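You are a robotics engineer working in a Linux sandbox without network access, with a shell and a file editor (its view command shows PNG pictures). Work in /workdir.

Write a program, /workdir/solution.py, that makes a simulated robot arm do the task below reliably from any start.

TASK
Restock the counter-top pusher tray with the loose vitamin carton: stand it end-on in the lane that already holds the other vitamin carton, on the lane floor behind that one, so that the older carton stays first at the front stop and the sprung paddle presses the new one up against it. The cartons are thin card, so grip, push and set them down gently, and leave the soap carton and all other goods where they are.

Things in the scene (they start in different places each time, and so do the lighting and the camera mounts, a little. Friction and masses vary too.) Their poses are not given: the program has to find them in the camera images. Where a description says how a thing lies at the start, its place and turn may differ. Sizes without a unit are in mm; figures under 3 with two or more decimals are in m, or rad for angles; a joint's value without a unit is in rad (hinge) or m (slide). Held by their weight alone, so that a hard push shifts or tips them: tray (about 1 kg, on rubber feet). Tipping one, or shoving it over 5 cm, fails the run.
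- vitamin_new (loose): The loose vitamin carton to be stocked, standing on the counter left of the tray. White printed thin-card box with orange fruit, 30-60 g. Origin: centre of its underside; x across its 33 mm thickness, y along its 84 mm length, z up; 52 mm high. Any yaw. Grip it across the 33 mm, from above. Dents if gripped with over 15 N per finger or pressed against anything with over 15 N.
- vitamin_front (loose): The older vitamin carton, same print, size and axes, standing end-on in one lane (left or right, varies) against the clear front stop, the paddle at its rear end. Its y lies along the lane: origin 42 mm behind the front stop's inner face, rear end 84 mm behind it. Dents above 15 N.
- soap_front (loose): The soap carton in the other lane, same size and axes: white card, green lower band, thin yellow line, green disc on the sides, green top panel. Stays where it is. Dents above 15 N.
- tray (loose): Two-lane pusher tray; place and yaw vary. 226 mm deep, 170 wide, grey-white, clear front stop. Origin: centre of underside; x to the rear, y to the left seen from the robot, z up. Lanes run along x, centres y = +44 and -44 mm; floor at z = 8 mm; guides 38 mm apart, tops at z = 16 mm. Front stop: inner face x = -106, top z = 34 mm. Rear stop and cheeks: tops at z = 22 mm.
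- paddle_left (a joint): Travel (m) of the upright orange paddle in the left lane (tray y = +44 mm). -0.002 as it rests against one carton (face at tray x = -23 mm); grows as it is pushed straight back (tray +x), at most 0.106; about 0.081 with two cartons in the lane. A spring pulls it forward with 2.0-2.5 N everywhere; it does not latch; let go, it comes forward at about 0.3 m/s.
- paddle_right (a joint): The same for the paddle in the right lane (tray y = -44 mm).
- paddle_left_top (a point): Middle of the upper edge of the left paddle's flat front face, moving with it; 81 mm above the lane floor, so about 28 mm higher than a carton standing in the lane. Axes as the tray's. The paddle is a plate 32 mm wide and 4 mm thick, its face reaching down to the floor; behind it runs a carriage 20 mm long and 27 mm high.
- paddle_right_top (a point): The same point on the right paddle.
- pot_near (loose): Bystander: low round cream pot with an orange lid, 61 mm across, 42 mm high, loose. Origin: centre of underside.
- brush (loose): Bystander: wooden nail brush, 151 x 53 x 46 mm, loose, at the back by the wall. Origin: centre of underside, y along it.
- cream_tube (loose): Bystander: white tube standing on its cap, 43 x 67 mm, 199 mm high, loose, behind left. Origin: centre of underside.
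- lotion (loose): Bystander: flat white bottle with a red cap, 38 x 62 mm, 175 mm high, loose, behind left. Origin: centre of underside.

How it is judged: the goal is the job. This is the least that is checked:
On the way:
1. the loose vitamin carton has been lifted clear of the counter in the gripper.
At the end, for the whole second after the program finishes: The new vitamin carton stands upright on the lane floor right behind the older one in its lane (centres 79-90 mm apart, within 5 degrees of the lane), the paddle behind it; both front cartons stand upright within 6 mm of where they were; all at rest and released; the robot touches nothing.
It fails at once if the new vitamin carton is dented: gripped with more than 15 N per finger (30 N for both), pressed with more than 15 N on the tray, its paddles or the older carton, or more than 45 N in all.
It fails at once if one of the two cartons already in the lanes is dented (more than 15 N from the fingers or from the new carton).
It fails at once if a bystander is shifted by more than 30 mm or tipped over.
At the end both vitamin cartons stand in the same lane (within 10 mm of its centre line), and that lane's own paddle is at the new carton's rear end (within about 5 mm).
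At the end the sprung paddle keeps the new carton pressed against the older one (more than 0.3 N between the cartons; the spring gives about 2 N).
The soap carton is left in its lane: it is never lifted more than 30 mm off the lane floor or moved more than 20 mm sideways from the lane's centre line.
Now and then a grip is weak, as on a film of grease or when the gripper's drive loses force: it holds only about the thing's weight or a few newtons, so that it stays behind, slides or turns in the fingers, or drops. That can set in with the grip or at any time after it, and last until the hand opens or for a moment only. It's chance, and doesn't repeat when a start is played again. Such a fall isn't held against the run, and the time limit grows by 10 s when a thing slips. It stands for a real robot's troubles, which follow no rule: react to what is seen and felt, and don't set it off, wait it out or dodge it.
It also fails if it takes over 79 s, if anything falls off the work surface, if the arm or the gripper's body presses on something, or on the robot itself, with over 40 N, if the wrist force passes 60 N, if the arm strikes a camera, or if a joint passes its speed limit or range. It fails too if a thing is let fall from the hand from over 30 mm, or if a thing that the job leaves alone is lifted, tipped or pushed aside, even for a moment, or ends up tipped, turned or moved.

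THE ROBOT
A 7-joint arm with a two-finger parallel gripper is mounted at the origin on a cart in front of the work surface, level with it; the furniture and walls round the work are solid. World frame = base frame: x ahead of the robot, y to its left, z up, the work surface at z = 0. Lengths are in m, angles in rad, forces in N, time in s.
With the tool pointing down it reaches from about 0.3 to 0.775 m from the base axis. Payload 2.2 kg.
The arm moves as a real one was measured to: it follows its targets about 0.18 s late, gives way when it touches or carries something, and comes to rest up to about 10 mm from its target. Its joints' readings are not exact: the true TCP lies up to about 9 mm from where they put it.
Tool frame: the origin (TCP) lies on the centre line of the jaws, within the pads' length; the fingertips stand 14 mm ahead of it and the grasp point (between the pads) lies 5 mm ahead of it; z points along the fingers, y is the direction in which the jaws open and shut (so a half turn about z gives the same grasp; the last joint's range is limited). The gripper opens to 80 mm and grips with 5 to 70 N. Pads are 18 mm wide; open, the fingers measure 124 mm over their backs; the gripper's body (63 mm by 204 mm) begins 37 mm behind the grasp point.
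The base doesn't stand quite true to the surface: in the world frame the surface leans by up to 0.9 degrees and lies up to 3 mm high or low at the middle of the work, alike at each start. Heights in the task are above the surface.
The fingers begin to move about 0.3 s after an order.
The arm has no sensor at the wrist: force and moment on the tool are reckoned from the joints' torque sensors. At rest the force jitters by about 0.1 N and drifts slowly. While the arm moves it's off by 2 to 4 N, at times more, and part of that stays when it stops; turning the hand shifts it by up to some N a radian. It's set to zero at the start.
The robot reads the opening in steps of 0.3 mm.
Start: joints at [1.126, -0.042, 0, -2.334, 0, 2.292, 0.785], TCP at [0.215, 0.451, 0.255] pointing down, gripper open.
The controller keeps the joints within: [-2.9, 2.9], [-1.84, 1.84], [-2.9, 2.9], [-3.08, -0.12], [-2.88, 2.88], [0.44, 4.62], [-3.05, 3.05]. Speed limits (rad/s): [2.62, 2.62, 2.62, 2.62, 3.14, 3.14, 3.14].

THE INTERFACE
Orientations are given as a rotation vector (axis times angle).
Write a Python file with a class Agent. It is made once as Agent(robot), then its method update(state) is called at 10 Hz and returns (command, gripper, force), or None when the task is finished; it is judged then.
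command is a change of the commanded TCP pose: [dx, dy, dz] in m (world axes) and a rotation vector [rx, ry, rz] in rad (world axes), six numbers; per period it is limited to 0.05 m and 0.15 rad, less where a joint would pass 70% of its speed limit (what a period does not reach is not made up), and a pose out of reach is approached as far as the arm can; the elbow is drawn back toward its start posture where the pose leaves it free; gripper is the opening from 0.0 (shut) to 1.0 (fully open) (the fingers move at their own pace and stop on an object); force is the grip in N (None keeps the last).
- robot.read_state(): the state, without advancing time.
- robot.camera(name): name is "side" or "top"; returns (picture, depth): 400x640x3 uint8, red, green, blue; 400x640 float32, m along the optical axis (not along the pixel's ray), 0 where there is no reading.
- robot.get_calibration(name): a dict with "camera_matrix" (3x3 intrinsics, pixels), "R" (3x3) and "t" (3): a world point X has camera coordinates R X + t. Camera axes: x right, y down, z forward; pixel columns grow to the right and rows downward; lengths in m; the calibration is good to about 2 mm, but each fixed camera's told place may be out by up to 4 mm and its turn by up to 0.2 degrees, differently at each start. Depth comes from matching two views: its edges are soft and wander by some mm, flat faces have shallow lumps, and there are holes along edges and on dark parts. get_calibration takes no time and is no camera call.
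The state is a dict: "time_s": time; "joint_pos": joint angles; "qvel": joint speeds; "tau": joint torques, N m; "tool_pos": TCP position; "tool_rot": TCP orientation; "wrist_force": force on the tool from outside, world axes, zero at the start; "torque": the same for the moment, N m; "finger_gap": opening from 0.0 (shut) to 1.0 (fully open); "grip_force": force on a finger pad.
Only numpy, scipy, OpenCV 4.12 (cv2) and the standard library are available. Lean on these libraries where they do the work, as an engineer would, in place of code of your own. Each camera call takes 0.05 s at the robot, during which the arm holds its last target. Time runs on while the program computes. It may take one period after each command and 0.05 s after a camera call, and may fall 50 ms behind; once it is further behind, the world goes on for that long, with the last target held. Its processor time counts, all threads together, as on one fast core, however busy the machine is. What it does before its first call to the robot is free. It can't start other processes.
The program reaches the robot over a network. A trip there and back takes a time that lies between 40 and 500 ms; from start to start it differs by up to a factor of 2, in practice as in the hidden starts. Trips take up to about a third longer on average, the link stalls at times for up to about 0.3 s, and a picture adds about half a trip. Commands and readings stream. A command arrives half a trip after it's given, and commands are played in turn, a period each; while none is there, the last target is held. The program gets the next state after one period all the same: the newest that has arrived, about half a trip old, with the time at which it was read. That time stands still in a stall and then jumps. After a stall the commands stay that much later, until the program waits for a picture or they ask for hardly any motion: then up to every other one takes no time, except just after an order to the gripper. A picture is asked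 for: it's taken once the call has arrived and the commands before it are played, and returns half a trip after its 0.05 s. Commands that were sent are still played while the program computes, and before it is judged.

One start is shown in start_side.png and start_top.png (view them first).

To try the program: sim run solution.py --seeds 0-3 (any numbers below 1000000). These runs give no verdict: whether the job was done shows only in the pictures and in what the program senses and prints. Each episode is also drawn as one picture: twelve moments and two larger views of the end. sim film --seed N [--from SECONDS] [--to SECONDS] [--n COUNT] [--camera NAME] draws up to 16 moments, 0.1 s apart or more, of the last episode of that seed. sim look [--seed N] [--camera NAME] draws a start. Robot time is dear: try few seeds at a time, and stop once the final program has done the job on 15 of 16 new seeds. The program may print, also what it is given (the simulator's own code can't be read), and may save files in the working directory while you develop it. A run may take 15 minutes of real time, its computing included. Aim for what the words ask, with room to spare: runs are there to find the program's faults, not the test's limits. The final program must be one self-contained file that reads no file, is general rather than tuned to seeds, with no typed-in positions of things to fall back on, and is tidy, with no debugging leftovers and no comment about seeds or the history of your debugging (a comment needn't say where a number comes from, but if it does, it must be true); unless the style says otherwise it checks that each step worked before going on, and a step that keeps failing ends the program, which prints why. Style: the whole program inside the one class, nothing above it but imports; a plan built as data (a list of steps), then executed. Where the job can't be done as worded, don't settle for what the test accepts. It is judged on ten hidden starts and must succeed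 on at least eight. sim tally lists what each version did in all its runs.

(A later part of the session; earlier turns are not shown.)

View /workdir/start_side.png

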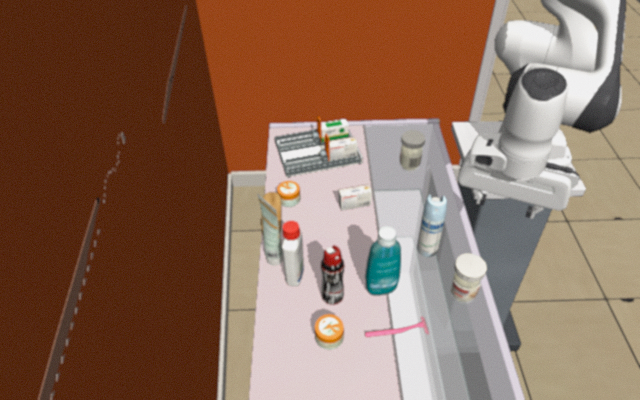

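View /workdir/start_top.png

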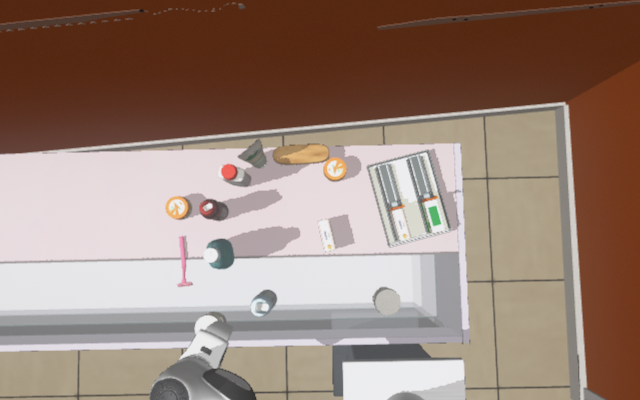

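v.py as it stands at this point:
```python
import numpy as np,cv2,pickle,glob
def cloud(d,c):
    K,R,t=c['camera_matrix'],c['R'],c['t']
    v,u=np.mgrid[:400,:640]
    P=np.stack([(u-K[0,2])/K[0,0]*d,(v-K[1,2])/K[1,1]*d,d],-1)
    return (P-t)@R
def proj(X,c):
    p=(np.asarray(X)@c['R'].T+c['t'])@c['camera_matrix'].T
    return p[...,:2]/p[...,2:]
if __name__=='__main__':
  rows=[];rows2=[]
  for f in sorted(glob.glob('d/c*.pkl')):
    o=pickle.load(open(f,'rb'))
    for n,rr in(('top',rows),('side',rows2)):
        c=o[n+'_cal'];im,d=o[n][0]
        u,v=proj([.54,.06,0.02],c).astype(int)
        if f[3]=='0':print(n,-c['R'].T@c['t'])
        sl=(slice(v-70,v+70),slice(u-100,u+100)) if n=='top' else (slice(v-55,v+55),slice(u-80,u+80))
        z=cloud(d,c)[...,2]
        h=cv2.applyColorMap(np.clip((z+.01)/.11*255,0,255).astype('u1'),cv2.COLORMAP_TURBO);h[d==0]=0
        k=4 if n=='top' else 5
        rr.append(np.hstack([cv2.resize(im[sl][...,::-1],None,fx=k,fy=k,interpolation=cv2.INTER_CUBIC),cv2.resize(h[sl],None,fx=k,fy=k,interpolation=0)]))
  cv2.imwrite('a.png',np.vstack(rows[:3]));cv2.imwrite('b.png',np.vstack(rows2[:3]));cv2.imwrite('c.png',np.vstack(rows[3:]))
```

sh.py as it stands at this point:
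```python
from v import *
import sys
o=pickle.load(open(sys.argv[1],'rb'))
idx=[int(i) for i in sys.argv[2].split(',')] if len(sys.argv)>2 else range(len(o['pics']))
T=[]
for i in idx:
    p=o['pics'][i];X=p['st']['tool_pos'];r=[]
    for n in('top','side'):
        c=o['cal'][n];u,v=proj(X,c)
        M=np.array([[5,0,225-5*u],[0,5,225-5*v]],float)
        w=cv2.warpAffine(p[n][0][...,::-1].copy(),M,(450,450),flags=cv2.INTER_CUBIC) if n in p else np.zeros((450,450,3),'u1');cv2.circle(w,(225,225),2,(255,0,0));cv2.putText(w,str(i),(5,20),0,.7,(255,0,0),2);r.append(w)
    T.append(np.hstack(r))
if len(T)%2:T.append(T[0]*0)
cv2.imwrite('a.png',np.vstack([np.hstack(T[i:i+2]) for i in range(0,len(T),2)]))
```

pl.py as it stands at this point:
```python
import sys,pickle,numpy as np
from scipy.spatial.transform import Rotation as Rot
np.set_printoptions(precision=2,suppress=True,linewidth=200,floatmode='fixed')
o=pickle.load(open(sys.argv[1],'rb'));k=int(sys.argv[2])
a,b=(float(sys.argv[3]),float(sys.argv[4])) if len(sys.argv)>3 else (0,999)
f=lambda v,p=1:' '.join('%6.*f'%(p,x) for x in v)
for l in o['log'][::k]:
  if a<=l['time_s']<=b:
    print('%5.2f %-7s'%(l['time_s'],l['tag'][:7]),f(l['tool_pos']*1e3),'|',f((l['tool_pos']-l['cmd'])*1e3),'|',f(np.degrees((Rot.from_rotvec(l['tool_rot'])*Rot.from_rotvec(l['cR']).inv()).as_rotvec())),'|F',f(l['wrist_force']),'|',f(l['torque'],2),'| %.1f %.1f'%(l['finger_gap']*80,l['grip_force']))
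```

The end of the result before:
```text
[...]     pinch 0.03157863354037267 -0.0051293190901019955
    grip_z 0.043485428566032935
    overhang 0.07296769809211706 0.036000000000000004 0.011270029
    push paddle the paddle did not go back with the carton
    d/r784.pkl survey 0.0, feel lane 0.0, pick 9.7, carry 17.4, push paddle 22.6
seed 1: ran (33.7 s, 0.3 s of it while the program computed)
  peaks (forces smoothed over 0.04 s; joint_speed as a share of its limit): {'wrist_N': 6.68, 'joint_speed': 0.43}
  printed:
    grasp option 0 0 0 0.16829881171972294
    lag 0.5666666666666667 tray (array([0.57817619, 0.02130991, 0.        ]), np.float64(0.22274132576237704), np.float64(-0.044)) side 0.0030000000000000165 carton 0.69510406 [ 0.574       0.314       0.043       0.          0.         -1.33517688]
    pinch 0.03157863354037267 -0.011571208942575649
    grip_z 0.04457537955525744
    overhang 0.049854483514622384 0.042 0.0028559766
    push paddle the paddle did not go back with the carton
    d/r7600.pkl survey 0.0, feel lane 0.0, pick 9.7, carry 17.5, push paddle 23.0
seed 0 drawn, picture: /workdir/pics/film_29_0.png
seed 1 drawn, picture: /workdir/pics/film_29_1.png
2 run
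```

```bash
cd /workdir; cat > sh.py <<'E'
from v import *
import sys
T=[]
for f in sys.argv[1:]:
  o=pickle.load(open('d/r%s.pkl'%f,'rb'))
  for i,p in enumerate(o['pics']):
    if i<2:continue
    n='top' if 'top' in p else 'side';c=o['cal'][n];u,v=proj(p['v']['origin']+[0,0,.06],c);k=4 if n=='side' else 2.5
    M=np.array([[k,0,(200 if n=='side' else 290)-k*u],[0,k,200-k*v]],float)
    w=cv2.warpAffine(p[n][0][...,::-1].copy(),M,(400,360),flags=cv2.INTER_CUBIC);cv2.putText(w,'%s %d %s %.1f'%(f,i,p['tag'],p['st']['time_s']),(5,20),0,.6,(255,255,0),2);T.append(w)
T+=[T[0]*0]*(-len(T)%4)
cv2.imwrite('a.png',np.vstack([np.hstack(T[i:i+4]) for i in range(0,len(T),4)]))
E
python3 sh.py 784 7600; python3 pl.py d/r7600.pkl 2 0 27
```

View /workdir/a.png

```text
 0.00          215.3  451.7  255.6 |    0.0    0.0    0.0 |    0.0   -0.0   -0.0 |F    0.0    0.0    0.0 |   0.01  -0.01   0.00 | 79.9 0.0
 1.04 feel la  215.3  451.7  255.6 |   -5.2    7.1    0.0 |    0.0   -0.0    0.8 |F   -0.1   -0.0   -0.1 |   0.01  -0.01   0.02 | 79.9 0.0
 1.24 feel la  215.7  451.5  255.6 |  -30.9   42.3   -0.0 |    0.0   -0.0    4.6 |F   -0.5    0.8    0.1 |   0.06   0.07   0.02 | 79.9 0.0
 1.44 feel la  226.9  440.1  252.5 |  -51.0   73.4   -3.1 |   -0.4    0.3    7.4 |F   -1.1    1.7   -0.6 |   0.13   0.15   0.06 | 78.9 0.0
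 1.64 feel la  258.5  404.5  251.5 |  -50.6   80.3   -4.1 |   -0.6    0.7    7.2 |F   -1.0    2.2    0.7 |   0.15  -0.03   0.14 | 66.4 0.0
 1.84 feel la  293.5  359.2  253.2 |  -47.0   77.4   -2.3 |   -0.5    0.7    7.0 |F   -0.8    1.2   -0.7 |  -0.01   0.07   0.11 | 66.1 0.0
 2.04 feel la  324.6  314.6  254.5 |  -47.2   75.4   -1.1 |   -0.5    0.4    7.2 |F   -1.8    1.5   -0.2 |   0.04   0.05   0.18 | 66.1 0.0
 2.24 feel la  354.3  271.0  254.8 |  -48.8   74.2   -0.7 |   -0.4    0.2    7.4 |F   -0.3    1.6    0.4 |   0.08  -0.01   0.14 | 66.1 0.0
 2.44 feel la  382.5  228.6  254.8 |  -51.9   74.3   -0.7 |   -0.2    0.0    7.5 |F   -1.1    2.0   -0.3 |   0.06   0.05   0.17 | 66.1 0.0
 2.64 feel la  407.2  184.9  254.6 |  -55.9   69.5   12.4 |    0.2   -0.2    7.3 |F   -1.2    0.9    0.2 |   0.03   0.01   0.09 | 66.1 0.0
 2.83 feel la  428.3  144.7  253.5 |  -60.9   64.7   38.1 |    0.4   -0.4    6.9 |F   -1.5    0.4    0.6 |  -0.01   0.10   0.10 | 66.1 0.0
 3.03 feel la  454.5  105.1  237.1 |  -60.8   60.6   48.5 |    0.1   -0.3    6.3 |F   -0.4    1.3    0.4 |   0.01   0.03   0.11 | 66.1 0.0
 3.24 feel la  485.1   71.9  213.9 |  -56.2   62.8   52.1 |    0.2   -0.8    6.0 |F   -2.0    1.3   -1.7 |   0.03   0.22   0.11 | 66.1 0.0
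 3.44 feel la  516.9   38.6  193.7 |  -46.2   58.9   54.2 |    0.3   -1.4    5.3 |F   -2.8    0.1    1.2 |   0.01   0.03  -0.00 | 66.1 0.0
 3.64 feel la  543.4    1.0  168.5 |  -24.0   27.2   33.5 |   -0.1   -1.3    2.1 |F   -1.9   -0.4   -0.5 |  -0.05   0.09  -0.02 | 66.1 0.0
 3.84 feel la  561.9  -26.0  146.3 |   -5.6    0.3   11.3 |   -0.8   -0.8   -0.3 |F   -2.6    0.2   -0.7 |  -0.05   0.04   0.07 | 66.1 0.0
 4.03 feel la  568.0  -29.9  138.3 |    0.6   -3.7    5.4 |   -0.9   -0.5   -0.6 |F   -3.8    0.2    0.0 |   0.01   0.05  -0.00 | 66.1 0.0
 4.24 feel la  569.8  -26.7  137.9 |    2.4   -0.4   15.4 |   -0.4   -0.5   -0.4 |F   -2.6    0.5   -0.8 |   0.03   0.14   0.01 | 66.1 0.0
 4.44 feel la  569.7  -24.8  136.1 |    2.3    1.4   26.1 |    0.1   -0.4   -0.4 |F   -3.4   -0.2   -0.8 |  -0.01   0.20  -0.01 | 66.1 0.0
 4.64 feel la  569.3  -23.2  127.1 |    1.9    3.0   29.6 |    0.3   -0.3   -0.4 |F   -2.8   -0.4    1.4 |  -0.00  -0.01  -0.05 | 66.1 0.0
 4.84 feel la  568.3  -23.2  112.6 |    0.9    3.1   25.5 |    0.4   -0.1   -0.4 |F   -1.3    0.4    1.8 |  -0.02  -0.12   0.04 | 66.1 0.0
 5.04 feel la  567.3  -23.5   99.0 |   -0.1    2.7   14.0 |    0.4    0.0   -0.4 |F   -2.0    1.0    1.1 |  -0.01  -0.04   0.07 | 66.1 0.0
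 5.24 feel la  567.0  -23.8   90.1 |   -0.5    2.4    5.1 |    0.5    0.0   -0.5 |F   -2.2    2.0    1.0 |   0.03  -0.04   0.14 | 66.1 0.0
 5.44 feel la  567.5  -24.7   88.3 |    0.1    1.5    3.3 |    0.5   -0.0   -0.2 |F   -2.5    0.8    2.0 |   0.00  -0.08   0.06 | 66.1 0.0
 5.64 feel la  568.1  -25.9   88.6 |    0.7    0.3    3.6 |    0.4   -0.0    0.2 |F   -3.2    0.9    1.0 |  -0.01   0.01   0.05 | 66.1 0.0
 5.84 feel la  568.2  -26.8   88.4 |    0.8   -0.5    3.4 |    0.3   -0.0    0.5 |F   -3.0    0.4    1.2 |   0.00  -0.00   0.03 | 66.1 0.0
 6.03 feel la  568.2  -27.2   88.1 |    0.8   -0.9    3.1 |    0.2   -0.0    0.9 |F   -3.8    0.5    1.3 |   0.00   0.01   0.03 | 66.1 0.0
 6.24 feel la  568.2  -27.3   87.9 |    0.7   -1.1    2.9 |    0.2   -0.0    1.1 |F   -4.0    0.8    1.0 |   0.01   0.03   0.06 | 66.1 0.0
 6.44 pinch    568.1  -27.2   87.6 |    0.7   -1.0    2.6 |    0.2    0.0    1.1 |F   -4.3    1.2    0.8 |   0.02   0.05   0.09 | 66.1 0.0
 6.64 pinch    568.0  -26.9   87.2 |    0.7   -0.8    2.2 |    0.2    0.0    1.0 |F   -3.0    1.2    0.7 |   0.02   0.03   0.07 | 66.1 0.0
 6.84 pinch    568.0  -26.7   87.0 |    0.7   -0.9    2.0 |    0.1    0.1    1.0 |F   -3.1    1.3    0.7 |   0.03   0.01   0.12 | 58.2 0.0
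 7.03 pinch    568.1  -28.0   86.8 |    0.8   -2.2    1.8 |    0.1    0.0    0.9 |F   -1.7    0.7    0.7 |  -0.02  -0.01   0.07 | 51.3 0.0
 7.24 pinch    568.3  -29.3   86.8 |    0.7   -2.1    1.8 |    0.0   -0.0    0.8 |F   -2.1   -2.0    0.9 |  -0.61  -0.07   0.01 | 47.7 1.6
 7.44 pinch    568.5  -31.1   86.7 |    0.6   -2.6    1.7 |   -0.0   -0.1    0.8 |F   -3.2   -1.4    1.4 |  -0.43  -0.05  -0.01 | 44.7 1.1
 7.64 pinch    568.6  -32.6   86.8 |    0.4   -2.9    1.8 |   -0.0   -0.1    0.8 |F   -2.4   -1.5    1.6 |  -0.50  -0.11   0.03 | 41.4 1.3
 7.84 pinch    568.7  -34.2   86.8 |    0.3   -3.3    1.8 |   -0.0   -0.1    0.9 |F   -1.7   -1.1    1.6 |  -0.54  -0.16   0.06 | 38.2 1.4
 8.04 pinch    568.9  -35.8   86.9 |    0.1   -3.6    1.9 |   -0.0   -0.1    0.9 |F   -0.8   -2.6    1.8 |  -0.61  -0.21  -0.02 | 34.9 1.5
 8.24 pinch    569.2  -37.4   86.9 |    0.1   -4.0    1.9 |   -0.1   -0.2    0.9 |F   -1.1   -1.7    1.7 |  -0.60  -0.19   0.06 | 31.9 1.6
 8.44 pinch    569.2  -37.7   86.9 |    0.0   -3.4    1.9 |   -0.0   -0.2    0.9 |F   -2.2   -0.6    2.0 |  -0.19  -0.01  -0.00 | 31.6 5.0
 8.64 unpinch  569.3  -37.7   86.9 |    0.0   -3.4    1.9 |    0.1   -0.2    0.9 |F   -2.9   -0.2    2.9 |  -0.11   0.07  -0.03 | 31.6 5.0
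 8.84 unpinch  569.3  -37.8   86.8 |    0.0   -3.5    1.8 |    0.1   -0.2    1.0 |F   -3.2    0.0    3.5 |  -0.11   0.12  -0.04 | 31.6 12.0
 9.04 unpinch  569.3  -37.8   86.8 |    0.1   -3.5    1.8 |    0.1   -0.2    1.0 |F   -2.8    0.4    2.0 |   0.02   0.06   0.03 | 31.9 0.3
 9.24 unpinch  569.2  -36.8   86.4 |   -0.0   -2.5   -8.6 |    0.2   -0.1    1.2 |F   -2.1   -0.0    1.6 |  -0.02  -0.09  -0.04 | 48.7 0.0
 9.44 unpinch  570.8  -36.5   87.7 |    1.6   -2.2  -27.3 |    0.1   -0.3    1.2 |F   -2.5   -0.6    0.1 |  -0.02   0.02  -0.06 | 68.4 0.0
 9.64 unpinch  573.3  -36.3  100.3 |    4.1   -2.0  -31.4 |   -0.0   -0.4    0.8 |F   -2.1    0.2   -0.2 |  -0.00   0.06   0.02 | 72.0 0.0
 9.84 pick     571.9  -35.7  118.8 |    2.6   -5.2  -16.9 |    0.0    0.2    2.1 |F   -2.8    0.1   -0.6 |   0.02   0.15  -0.01 | 72.0 0.0
10.04 pick     570.2  -35.2  131.9 |    0.5  -23.4   -7.5 |    0.2    0.7   11.6 |F   -1.8   -0.7    0.2 |  -0.05   0.07  -0.04 | 72.0 0.0
10.24 pick     568.3  -29.3  133.7 |   -1.9  -39.9  -10.2 |    0.4    1.1   19.4 |F   -2.4   -1.0   -0.6 |  -0.07   0.11  -0.03 | 72.0 0.0
10.44 pick     567.1   -8.7  133.7 |   -3.6  -41.8  -14.6 |    0.5    1.3   21.8 |F   -2.0    0.4    0.7 |  -0.02  -0.05  -0.00 | 72.0 0.0
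10.64 pick     567.3   17.4  137.9 |   -3.9  -38.2  -14.8 |    0.4    1.2   22.4 |F   -4.0    0.3    0.1 |   0.01   0.05  -0.14 | 72.0 0.0
10.83 pick     566.7   39.0  143.0 |   -4.9  -39.0  -14.2 |    0.3    1.0   22.7 |F   -2.9    2.0   -0.1 |   0.06   0.04  -0.03 | 72.0 0.0
11.04 pick     565.8   61.5  148.8 |   -6.4  -39.0  -12.8 |    0.2    0.7   22.1 |F   -4.0    2.3   -1.2 |   0.16   0.13  -0.14 | 72.0 0.0
11.23 pick     565.9   82.5  156.2 |   -6.7  -40.5   -9.9 |    0.1    0.0   22.6 |F   -5.5    1.0   -0.7 |   0.07   0.14  -0.35 | 72.0 0.0
11.43 pick     571.6  105.3  168.0 |   -1.8  -53.0   -0.3 |   -0.0   -1.0   16.7 |F   -5.2    2.0   -1.2 |   0.12   0.13  -0.37 | 72.0 0.0
11.64 pick     574.3  131.2  177.5 |   -0.2  -75.2    9.2 |    0.2   -1.4    5.7 |F   -3.9    2.4    0.8 |   0.00   0.06  -0.37 | 72.0 0.0
11.84 pick     568.6  166.6  174.9 |   -6.9  -88.0    6.6 |    0.1   -0.5    0.9 |F   -4.6    0.4    0.8 |  -0.10   0.10  -0.37 | 72.0 0.0
12.04 pick     566.7  215.1  170.2 |   -9.6  -79.6    1.9 |    0.3    0.0   -0.1 |F   -4.3    2.9    0.5 |   0.03   0.09  -0.37 | 72.0 0.0
12.24 pick     566.6  263.8  168.8 |  -10.0  -38.9    0.5 |    0.7    0.4   -0.4 |F   -4.4    4.6    0.3 |   0.15   0.04  -0.39 | 72.0 0.0
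12.43 pick     566.8  297.2  167.4 |   -9.7   -5.5   -0.9 |    0.8    0.6   -0.6 |F   -5.7    4.0    2.4 |  -0.01   0.10  -0.50 | 72.0 0.0
12.64 pick     569.2  304.4  165.2 |   -7.4    1.6   -3.1 |    0.8    0.8   -0.8 |F   -5.1    5.2    1.9 |  -0.04   0.06  -0.46 | 72.0 0.0
12.84 pick     569.9  304.7  165.3 |   -6.6    2.0   -3.0 |    0.7    0.8   -0.7 |F   -5.1    4.9    1.6 |  -0.04   0.08  -0.47 | 72.0 0.0
13.03 pick     570.6  304.5  166.0 |   -5.9    1.8   -2.3 |    0.5    0.7   -0.5 |F   -4.8    4.1    1.6 |  -0.06   0.06  -0.44 | 72.0 0.0
13.24 pick     571.8  303.9  166.6 |   -4.8    1.1    1.5 |    0.3    0.5   -0.3 |F   -5.1    4.4    1.0 |   0.03   0.07  -0.47 | 72.0 0.0
13.44 pick     573.2  302.9  166.9 |   -3.4    0.2   17.9 |    0.0    0.3   -0.1 |F   -4.5    4.8    1.3 |   0.01   0.07  -0.40 | 72.0 0.0
13.64 pick     574.6  302.1  163.3 |   -2.0   -0.6   33.5 |   -0.1    0.2   -0.0 |F   -4.3    4.1    1.2 |   0.06   0.04  -0.38 | 72.0 0.0
13.83 pick     574.8  301.3  145.9 |   -1.8   -1.4   35.4 |   -0.3    0.4   -0.1 |F   -4.1    4.9    0.2 |   0.13   0.04  -0.40 | 72.0 0.0
14.04 pick     573.2  299.7  118.5 |   -3.4   -3.0   27.3 |   -0.7    0.9   -0.1 |F   -4.0    4.1    1.0 |   0.04   0.02  -0.37 | 72.0 0.0
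14.24 pick     571.3  298.3   94.9 |   -5.2   -4.4   22.9 |   -1.0    1.3   -0.1 |F   -3.5    4.7    0.7 |   0.07   0.01  -0.33 | 72.0 0.0
14.44 pick     570.3  297.7   75.4 |   -6.3   -5.0   22.8 |   -1.0    1.2   -0.1 |F   -5.4    4.5   -0.9 |   0.17   0.03  -0.46 | 72.0 0.0
14.63 pick     570.1  298.4   59.8 |   -6.4   -4.3   16.8 |   -0.7    0.7   -0.0 |F   -4.3    5.2    0.6 |   0.09   0.05  -0.41 | 72.0 0.0
14.84 pick     573.1  301.0   46.9 |   -3.5   -1.7    3.9 |   -0.3   -0.0    0.1 |F   -4.3    5.3    0.1 |   0.12   0.04  -0.40 | 72.0 0.0
15.04 close    577.4  303.7   42.2 |    0.9    1.0   -0.8 |    0.0   -0.6    0.1 |F   -5.3    3.5   -0.3 |   0.10   0.09  -0.46 | 72.0 0.0
15.24 close    580.5  305.3   43.8 |    3.9    2.5    0.8 |    0.2   -0.9    0.1 |F   -4.7    3.7   -1.0 |   0.19   0.07  -0.44 | 72.0 0.0
15.43 close    581.4  305.6   44.6 |    4.9    2.9    1.6 |    0.3   -1.0    0.1 |F   -4.7    3.5   -0.8 |   0.18   0.07  -0.41 | 71.7 0.0
15.64 close    581.4  305.7   44.6 |    4.9    3.0    1.6 |    0.3   -1.0    0.1 |F   -5.0    3.3   -1.1 |   0.17   0.08  -0.43 | 62.5 0.0
15.84 close    581.4  305.7   44.6 |    4.8    3.0    1.6 |    0.3   -1.0    0.1 |F   -5.1    3.4   -1.2 |   0.16   0.09  -0.45 | 52.3 0.0
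16.03 close    581.4  305.7   44.6 |    4.8    3.0    1.6 |    0.3   -1.0    0.1 |F   -5.5    3.4   -1.2 |   0.17   0.10  -0.46 | 42.8 0.0
16.24 close    581.4  305.7   44.6 |    4.8    3.0    1.6 |    0.3   -1.0    0.0 |F   -5.7    3.4   -0.1 |   0.16   0.13  -0.47 | 32.6 12.0
16.44 lift     581.4  305.7   44.6 |    4.8    3.0   -8.0 |    0.3   -1.0    0.0 |F   -5.4    3.4   -0.9 |   0.16   0.11  -0.47 | 32.6 12.0
16.63 lift     582.3  306.2   45.5 |    5.7    3.5  -26.3 |    0.4   -1.1    0.0 |F   -5.6    4.4   -1.4 |   0.12   0.13  -0.50 | 32.6 12.0
16.84 lift     582.2  306.1   54.8 |    5.7    3.4  -36.2 |    0.2   -0.7    0.0 |F   -4.7    4.9   -0.9 |   0.15   0.09  -0.43 | 32.6 12.0
17.04 lift     581.5  305.3   70.1 |    4.9    2.6  -40.1 |   -0.1    0.1   -0.0 |F   -4.4    4.1   -0.3 |   0.08   0.06  -0.38 | 32.6 12.0
17.24 lift     581.5  305.1   89.6 |    4.9    2.4  -39.8 |   -0.1    0.3   -0.1 |F   -4.6    4.7   -1.1 |   0.15   0.05  -0.43 | 32.6 12.0
17.44 lift     580.8  304.6  109.5 |    4.3    1.9  -35.9 |   -0.2    0.3   -0.0 |F   -4.3    4.4   -1.1 |   0.17   0.02  -0.40 | 32.6 12.0
17.64 carry    579.9  304.0  128.7 |    4.6    7.8  -19.9 |   -0.2    0.3    0.1 |F   -4.7    4.7   -1.2 |   0.21   0.05  -0.41 | 32.6 12.0
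17.84 carry    578.9  303.1  143.0 |    9.8   39.7   -5.6 |   -0.2    0.2    0.1 |F   -3.5    6.2    0.8 |   0.16  -0.00  -0.33 | 32.6 12.0
18.03 carry    578.3  292.8  146.3 |   16.6   68.8   -2.3 |   -0.3   -0.1   -0.3 |F   -4.6    6.8   -0.4 |   0.28   0.04  -0.45 | 32.6 12.0
18.24 carry    575.7  257.9  143.7 |   21.3   71.9   -4.8 |   -0.4   -0.2   -2.6 |F   -3.2    4.7   -0.3 |   0.15   0.02  -0.31 | 32.6 12.0
18.44 carry    570.5  214.9  143.2 |   22.2   61.6   -5.4 |   -0.6   -0.3  -12.4 |F   -6.1    4.1   -0.5 |   0.11   0.11  -0.55 | 32.6 12.0
18.64 carry    562.4  177.1  144.3 |   20.1   55.2   -4.2 |   -0.5   -0.2  -20.2 |F   -3.3    4.0    0.8 |   0.00   0.04  -0.29 | 32.6 12.0
18.84 carry    554.8  143.3  145.4 |   18.4   53.0   -3.2 |   -0.4   -0.2  -22.4 |F   -4.8    2.9    0.3 |   0.01   0.08  -0.35 | 32.6 12.0
19.04 carry    547.6  111.7  146.0 |   17.3   52.8   -2.6 |   -0.2    0.0  -22.8 |F   -3.3    2.6   -1.3 |   0.14   0.07  -0.17 | 32.6 12.0
19.24 carry    540.9   80.1  146.5 |   16.5   52.7   -2.1 |   -0.0    0.2  -22.9 |F   -4.4    2.1    0.5 |  -0.01   0.04  -0.24 | 32.6 12.0
19.43 carry    534.6   49.8  147.0 |   16.2   53.8   -1.6 |    0.1    0.3  -23.4 |F   -4.4    2.0   -0.7 |   0.07   0.11  -0.16 | 32.6 12.0
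19.63 carry    527.9   18.3  147.5 |   15.4   53.7   -1.1 |    0.1    0.4  -23.3 |F   -3.8    2.5   -0.9 |   0.10   0.09  -0.01 | 32.6 12.0
19.84 carry    520.7  -14.5  147.9 |   11.2   36.7   -0.7 |    0.2    0.4  -16.8 |F   -3.0    0.4   -0.8 |   0.02   0.09  -0.05 | 32.6 12.0
20.04 carry    514.4  -43.4  148.4 |    4.9    7.8   -0.2 |    0.2    0.4   -6.3 |F   -3.1   -0.0   -1.0 |  -0.07   0.13   0.02 | 32.6 12.0
20.24 carry    511.3  -55.6  148.7 |    1.8   -4.3    0.2 |    0.2    0.4   -1.6 |F   -3.2   -0.4   -1.0 |  -0.08   0.13   0.00 | 32.6 12.0
20.76 carry    510.9  -52.4  148.7 |    1.4   -1.2    4.6 |    0.3    0.3   -0.1 |F   -1.7   -1.2   -0.3 |  -0.05   0.03  -0.10 | 32.6 12.0
20.95 carry    509.5  -52.2  147.6 |   -0.0   -1.0   12.3 |    0.3    0.4   -0.1 |F   -1.3   -0.4   -0.2 |  -0.03  -0.04  -0.02 | 32.6 12.0
21.15 carry    502.7  -51.5  139.2 |   -6.8   -0.2   12.7 |    0.4    1.1   -0.1 |F   -1.2   -0.8   -1.6 |  -0.04   0.09  -0.06 | 32.6 12.0
21.36 carry    500.2  -51.1  126.7 |   -9.3    0.1    7.7 |    0.4    1.4   -0.1 |F   -2.9    0.1    0.0 |  -0.03  -0.00  -0.02 | 32.6 12.0
21.56 carry    500.5  -51.1  117.7 |   -9.0    0.1    0.1 |    0.4    1.3   -0.1 |F   -0.9    0.7    0.8 |   0.00  -0.12   0.04 | 32.6 12.0
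21.75 carry    501.2  -51.2  111.9 |   -8.3    0.1   -5.7 |    0.4    1.0   -0.1 |F   -2.3    0.5   -0.1 |   0.01  -0.01   0.04 | 32.6 12.0
21.95 carry    502.4  -51.1  111.1 |   -7.1    0.1   -6.5 |    0.4    0.7   -0.1 |F   -2.9    0.2   -0.2 |  -0.01   0.03   0.01 | 32.6 12.0
22.15 carry    503.7  -50.7  111.6 |   -5.8    0.6   -6.0 |    0.4    0.4   -0.1 |F   -2.6    0.3   -0.3 |  -0.00   0.08  -0.00 | 32.6 12.0
22.36 carry    504.6  -50.2  111.9 |   -4.9    1.1   -5.6 |    0.3    0.1    0.0 |F   -2.5    0.1   -0.1 |  -0.00   0.03   0.00 | 32.6 12.0
22.56 carry    505.4  -49.8  112.4 |   -4.1    1.4   -5.2 |    0.3   -0.0    0.0 |F   -2.8   -0.1    0.3 |  -0.01   0.03  -0.02 | 32.6 12.0
22.76 carry    507.3  -49.8  113.6 |   -2.2    1.4   -3.9 |    0.3   -0.2    0.1 |F   -2.1    0.4   -0.2 |   0.00   0.05   0.04 | 32.6 12.0
22.96 carry    509.3  -50.0  115.0 |   -0.2    1.3   -2.5 |    0.3   -0.5    0.1 |F   -2.1    1.6    0.5 |   0.03  -0.02   0.11 | 32.6 12.0
23.16 push pa  510.9  -50.1  116.1 |   -3.5    0.0   -1.4 |    0.3   -0.7    0.1 |F   -2.9    1.4    0.4 |   0.02   0.02   0.11 | 32.6 12.0
23.36 push pa  514.1  -50.1  118.5 |   -9.8   -2.2    0.9 |    0.2   -1.0    0.1 |F   -3.3    0.5   -0.5 |  -0.01   0.10   0.02 | 32.6 12.0
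23.56 push pa  523.3  -49.3  125.9 |  -10.4   -3.5    8.3 |    0.2   -1.4    0.3 |F   -2.6    1.3   -1.1 |   0.03   0.17   0.09 | 32.6 12.0
23.76 push pa  532.1  -47.2  129.4 |  -11.2   -3.7   11.8 |    0.2   -1.5    0.6 |F   -2.0   -0.2   -0.8 |  -0.02   0.15  -0.04 | 32.6 12.0
23.95 push pa  540.7  -45.0  128.4 |  -12.2   -3.6   10.8 |    0.2   -1.2    0.7 |F   -2.0    0.9   -1.2 |   0.01   0.16   0.05 | 32.6 12.0
24.16 push pa  551.1  -42.5  127.4 |  -11.6   -3.3    9.8 |    0.3   -1.1    0.6 |F   -3.7    0.5    1.3 |  -0.01   0.03   0.06 | 32.6 12.0
24.36 push pa  560.8  -40.2  127.5 |  -11.4   -3.2    9.9 |    0.3   -0.9    0.5 |F   -4.3    0.4    1.5 |  -0.02   0.22   0.03 | 32.6 12.0
24.55 push pa  570.1  -38.0  127.6 |  -11.8   -3.2   10.0 |    0.2   -0.8    0.4 |F   -2.5   -0.0    2.0 |  -0.06   0.27   0.00 | 32.6 12.0
24.76 push pa  580.2  -35.7  127.7 |  -11.4   -3.0   10.1 |    0.2   -0.7    0.3 |F   -3.4    0.8    4.3 |  -0.07   0.25   0.08 | 32.6 12.0
24.96 push pa  589.8  -33.6  127.7 |  -11.5   -3.1   10.1 |    0.2   -0.6    0.2 |F   -2.6    0.6    3.6 |  -0.10   0.44   0.05 | 32.6 12.0
25.16 push pa  599.2  -31.4  127.2 |   -6.9   -2.1    9.6 |    0.2   -0.4    0.2 |F   -2.9    0.5    5.3 |  -0.12   0.33   0.06 | 32.6 12.0
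25.36 push pa  607.7  -29.2  124.5 |    1.7    0.1    6.9 |    0.1   -0.2    0.1 |F   -2.4    1.1    3.0 |  -0.07   0.33   0.11 | 32.6 12.0
25.56 push pa  612.6  -28.1  120.8 |    6.5    1.2    3.2 |    0.1   -0.1    0.1 |F   -2.2    0.3    2.8 |  -0.06   0.28   0.02 | 32.6 12.0
25.76 push pa  613.9  -27.8  118.9 |    7.8    1.5    1.3 |    0.1   -0.1    0.1 |F   -0.9    0.8    3.8 |  -0.01   0.12   0.06 | 32.6 12.0
25.95 push pa  614.0  -27.8  118.6 |    7.9    1.5    1.1 |    0.1   -0.1    0.0 |F   -0.8    1.5    4.1 |   0.04   0.05   0.07 | 32.6 12.0
26.15 push pa  614.0  -27.9  118.6 |    7.9    1.5    1.1 |    0.1   -0.1    0.0 |F   -0.8    1.4    3.8 |   0.09   0.04   0.04 | 32.6 12.0
26.36 push pa  614.0  -27.9  118.6 |    7.9    1.4    1.1 |    0.0   -0.1   -0.0 |F   -0.4    1.8    3.7 |   0.15   0.01   0.05 | 32.6 12.0
26.55 push pa  613.9  -28.0  118.6 |    7.9    1.4    1.0 |    0.0   -0.1   -0.0 |F   -0.4    1.6    3.8 |   0.22  -0.00   0.01 | 32.6 12.0
26.76 push pa  613.9  -28.1  118.6 |    7.9    1.3    1.0 |    0.0   -0.1   -0.1 |F   -0.1    1.8    4.2 |   0.27  -0.10  -0.00 | 32.6 12.0
26.96 push pa  613.8  -28.1  118.5 |    7.8    1.3    1.0 |    0.0   -0.0   -0.1 |F    0.8    1.9    4.8 |   0.29  -0.25  -0.01 | 32.6 12.0
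```

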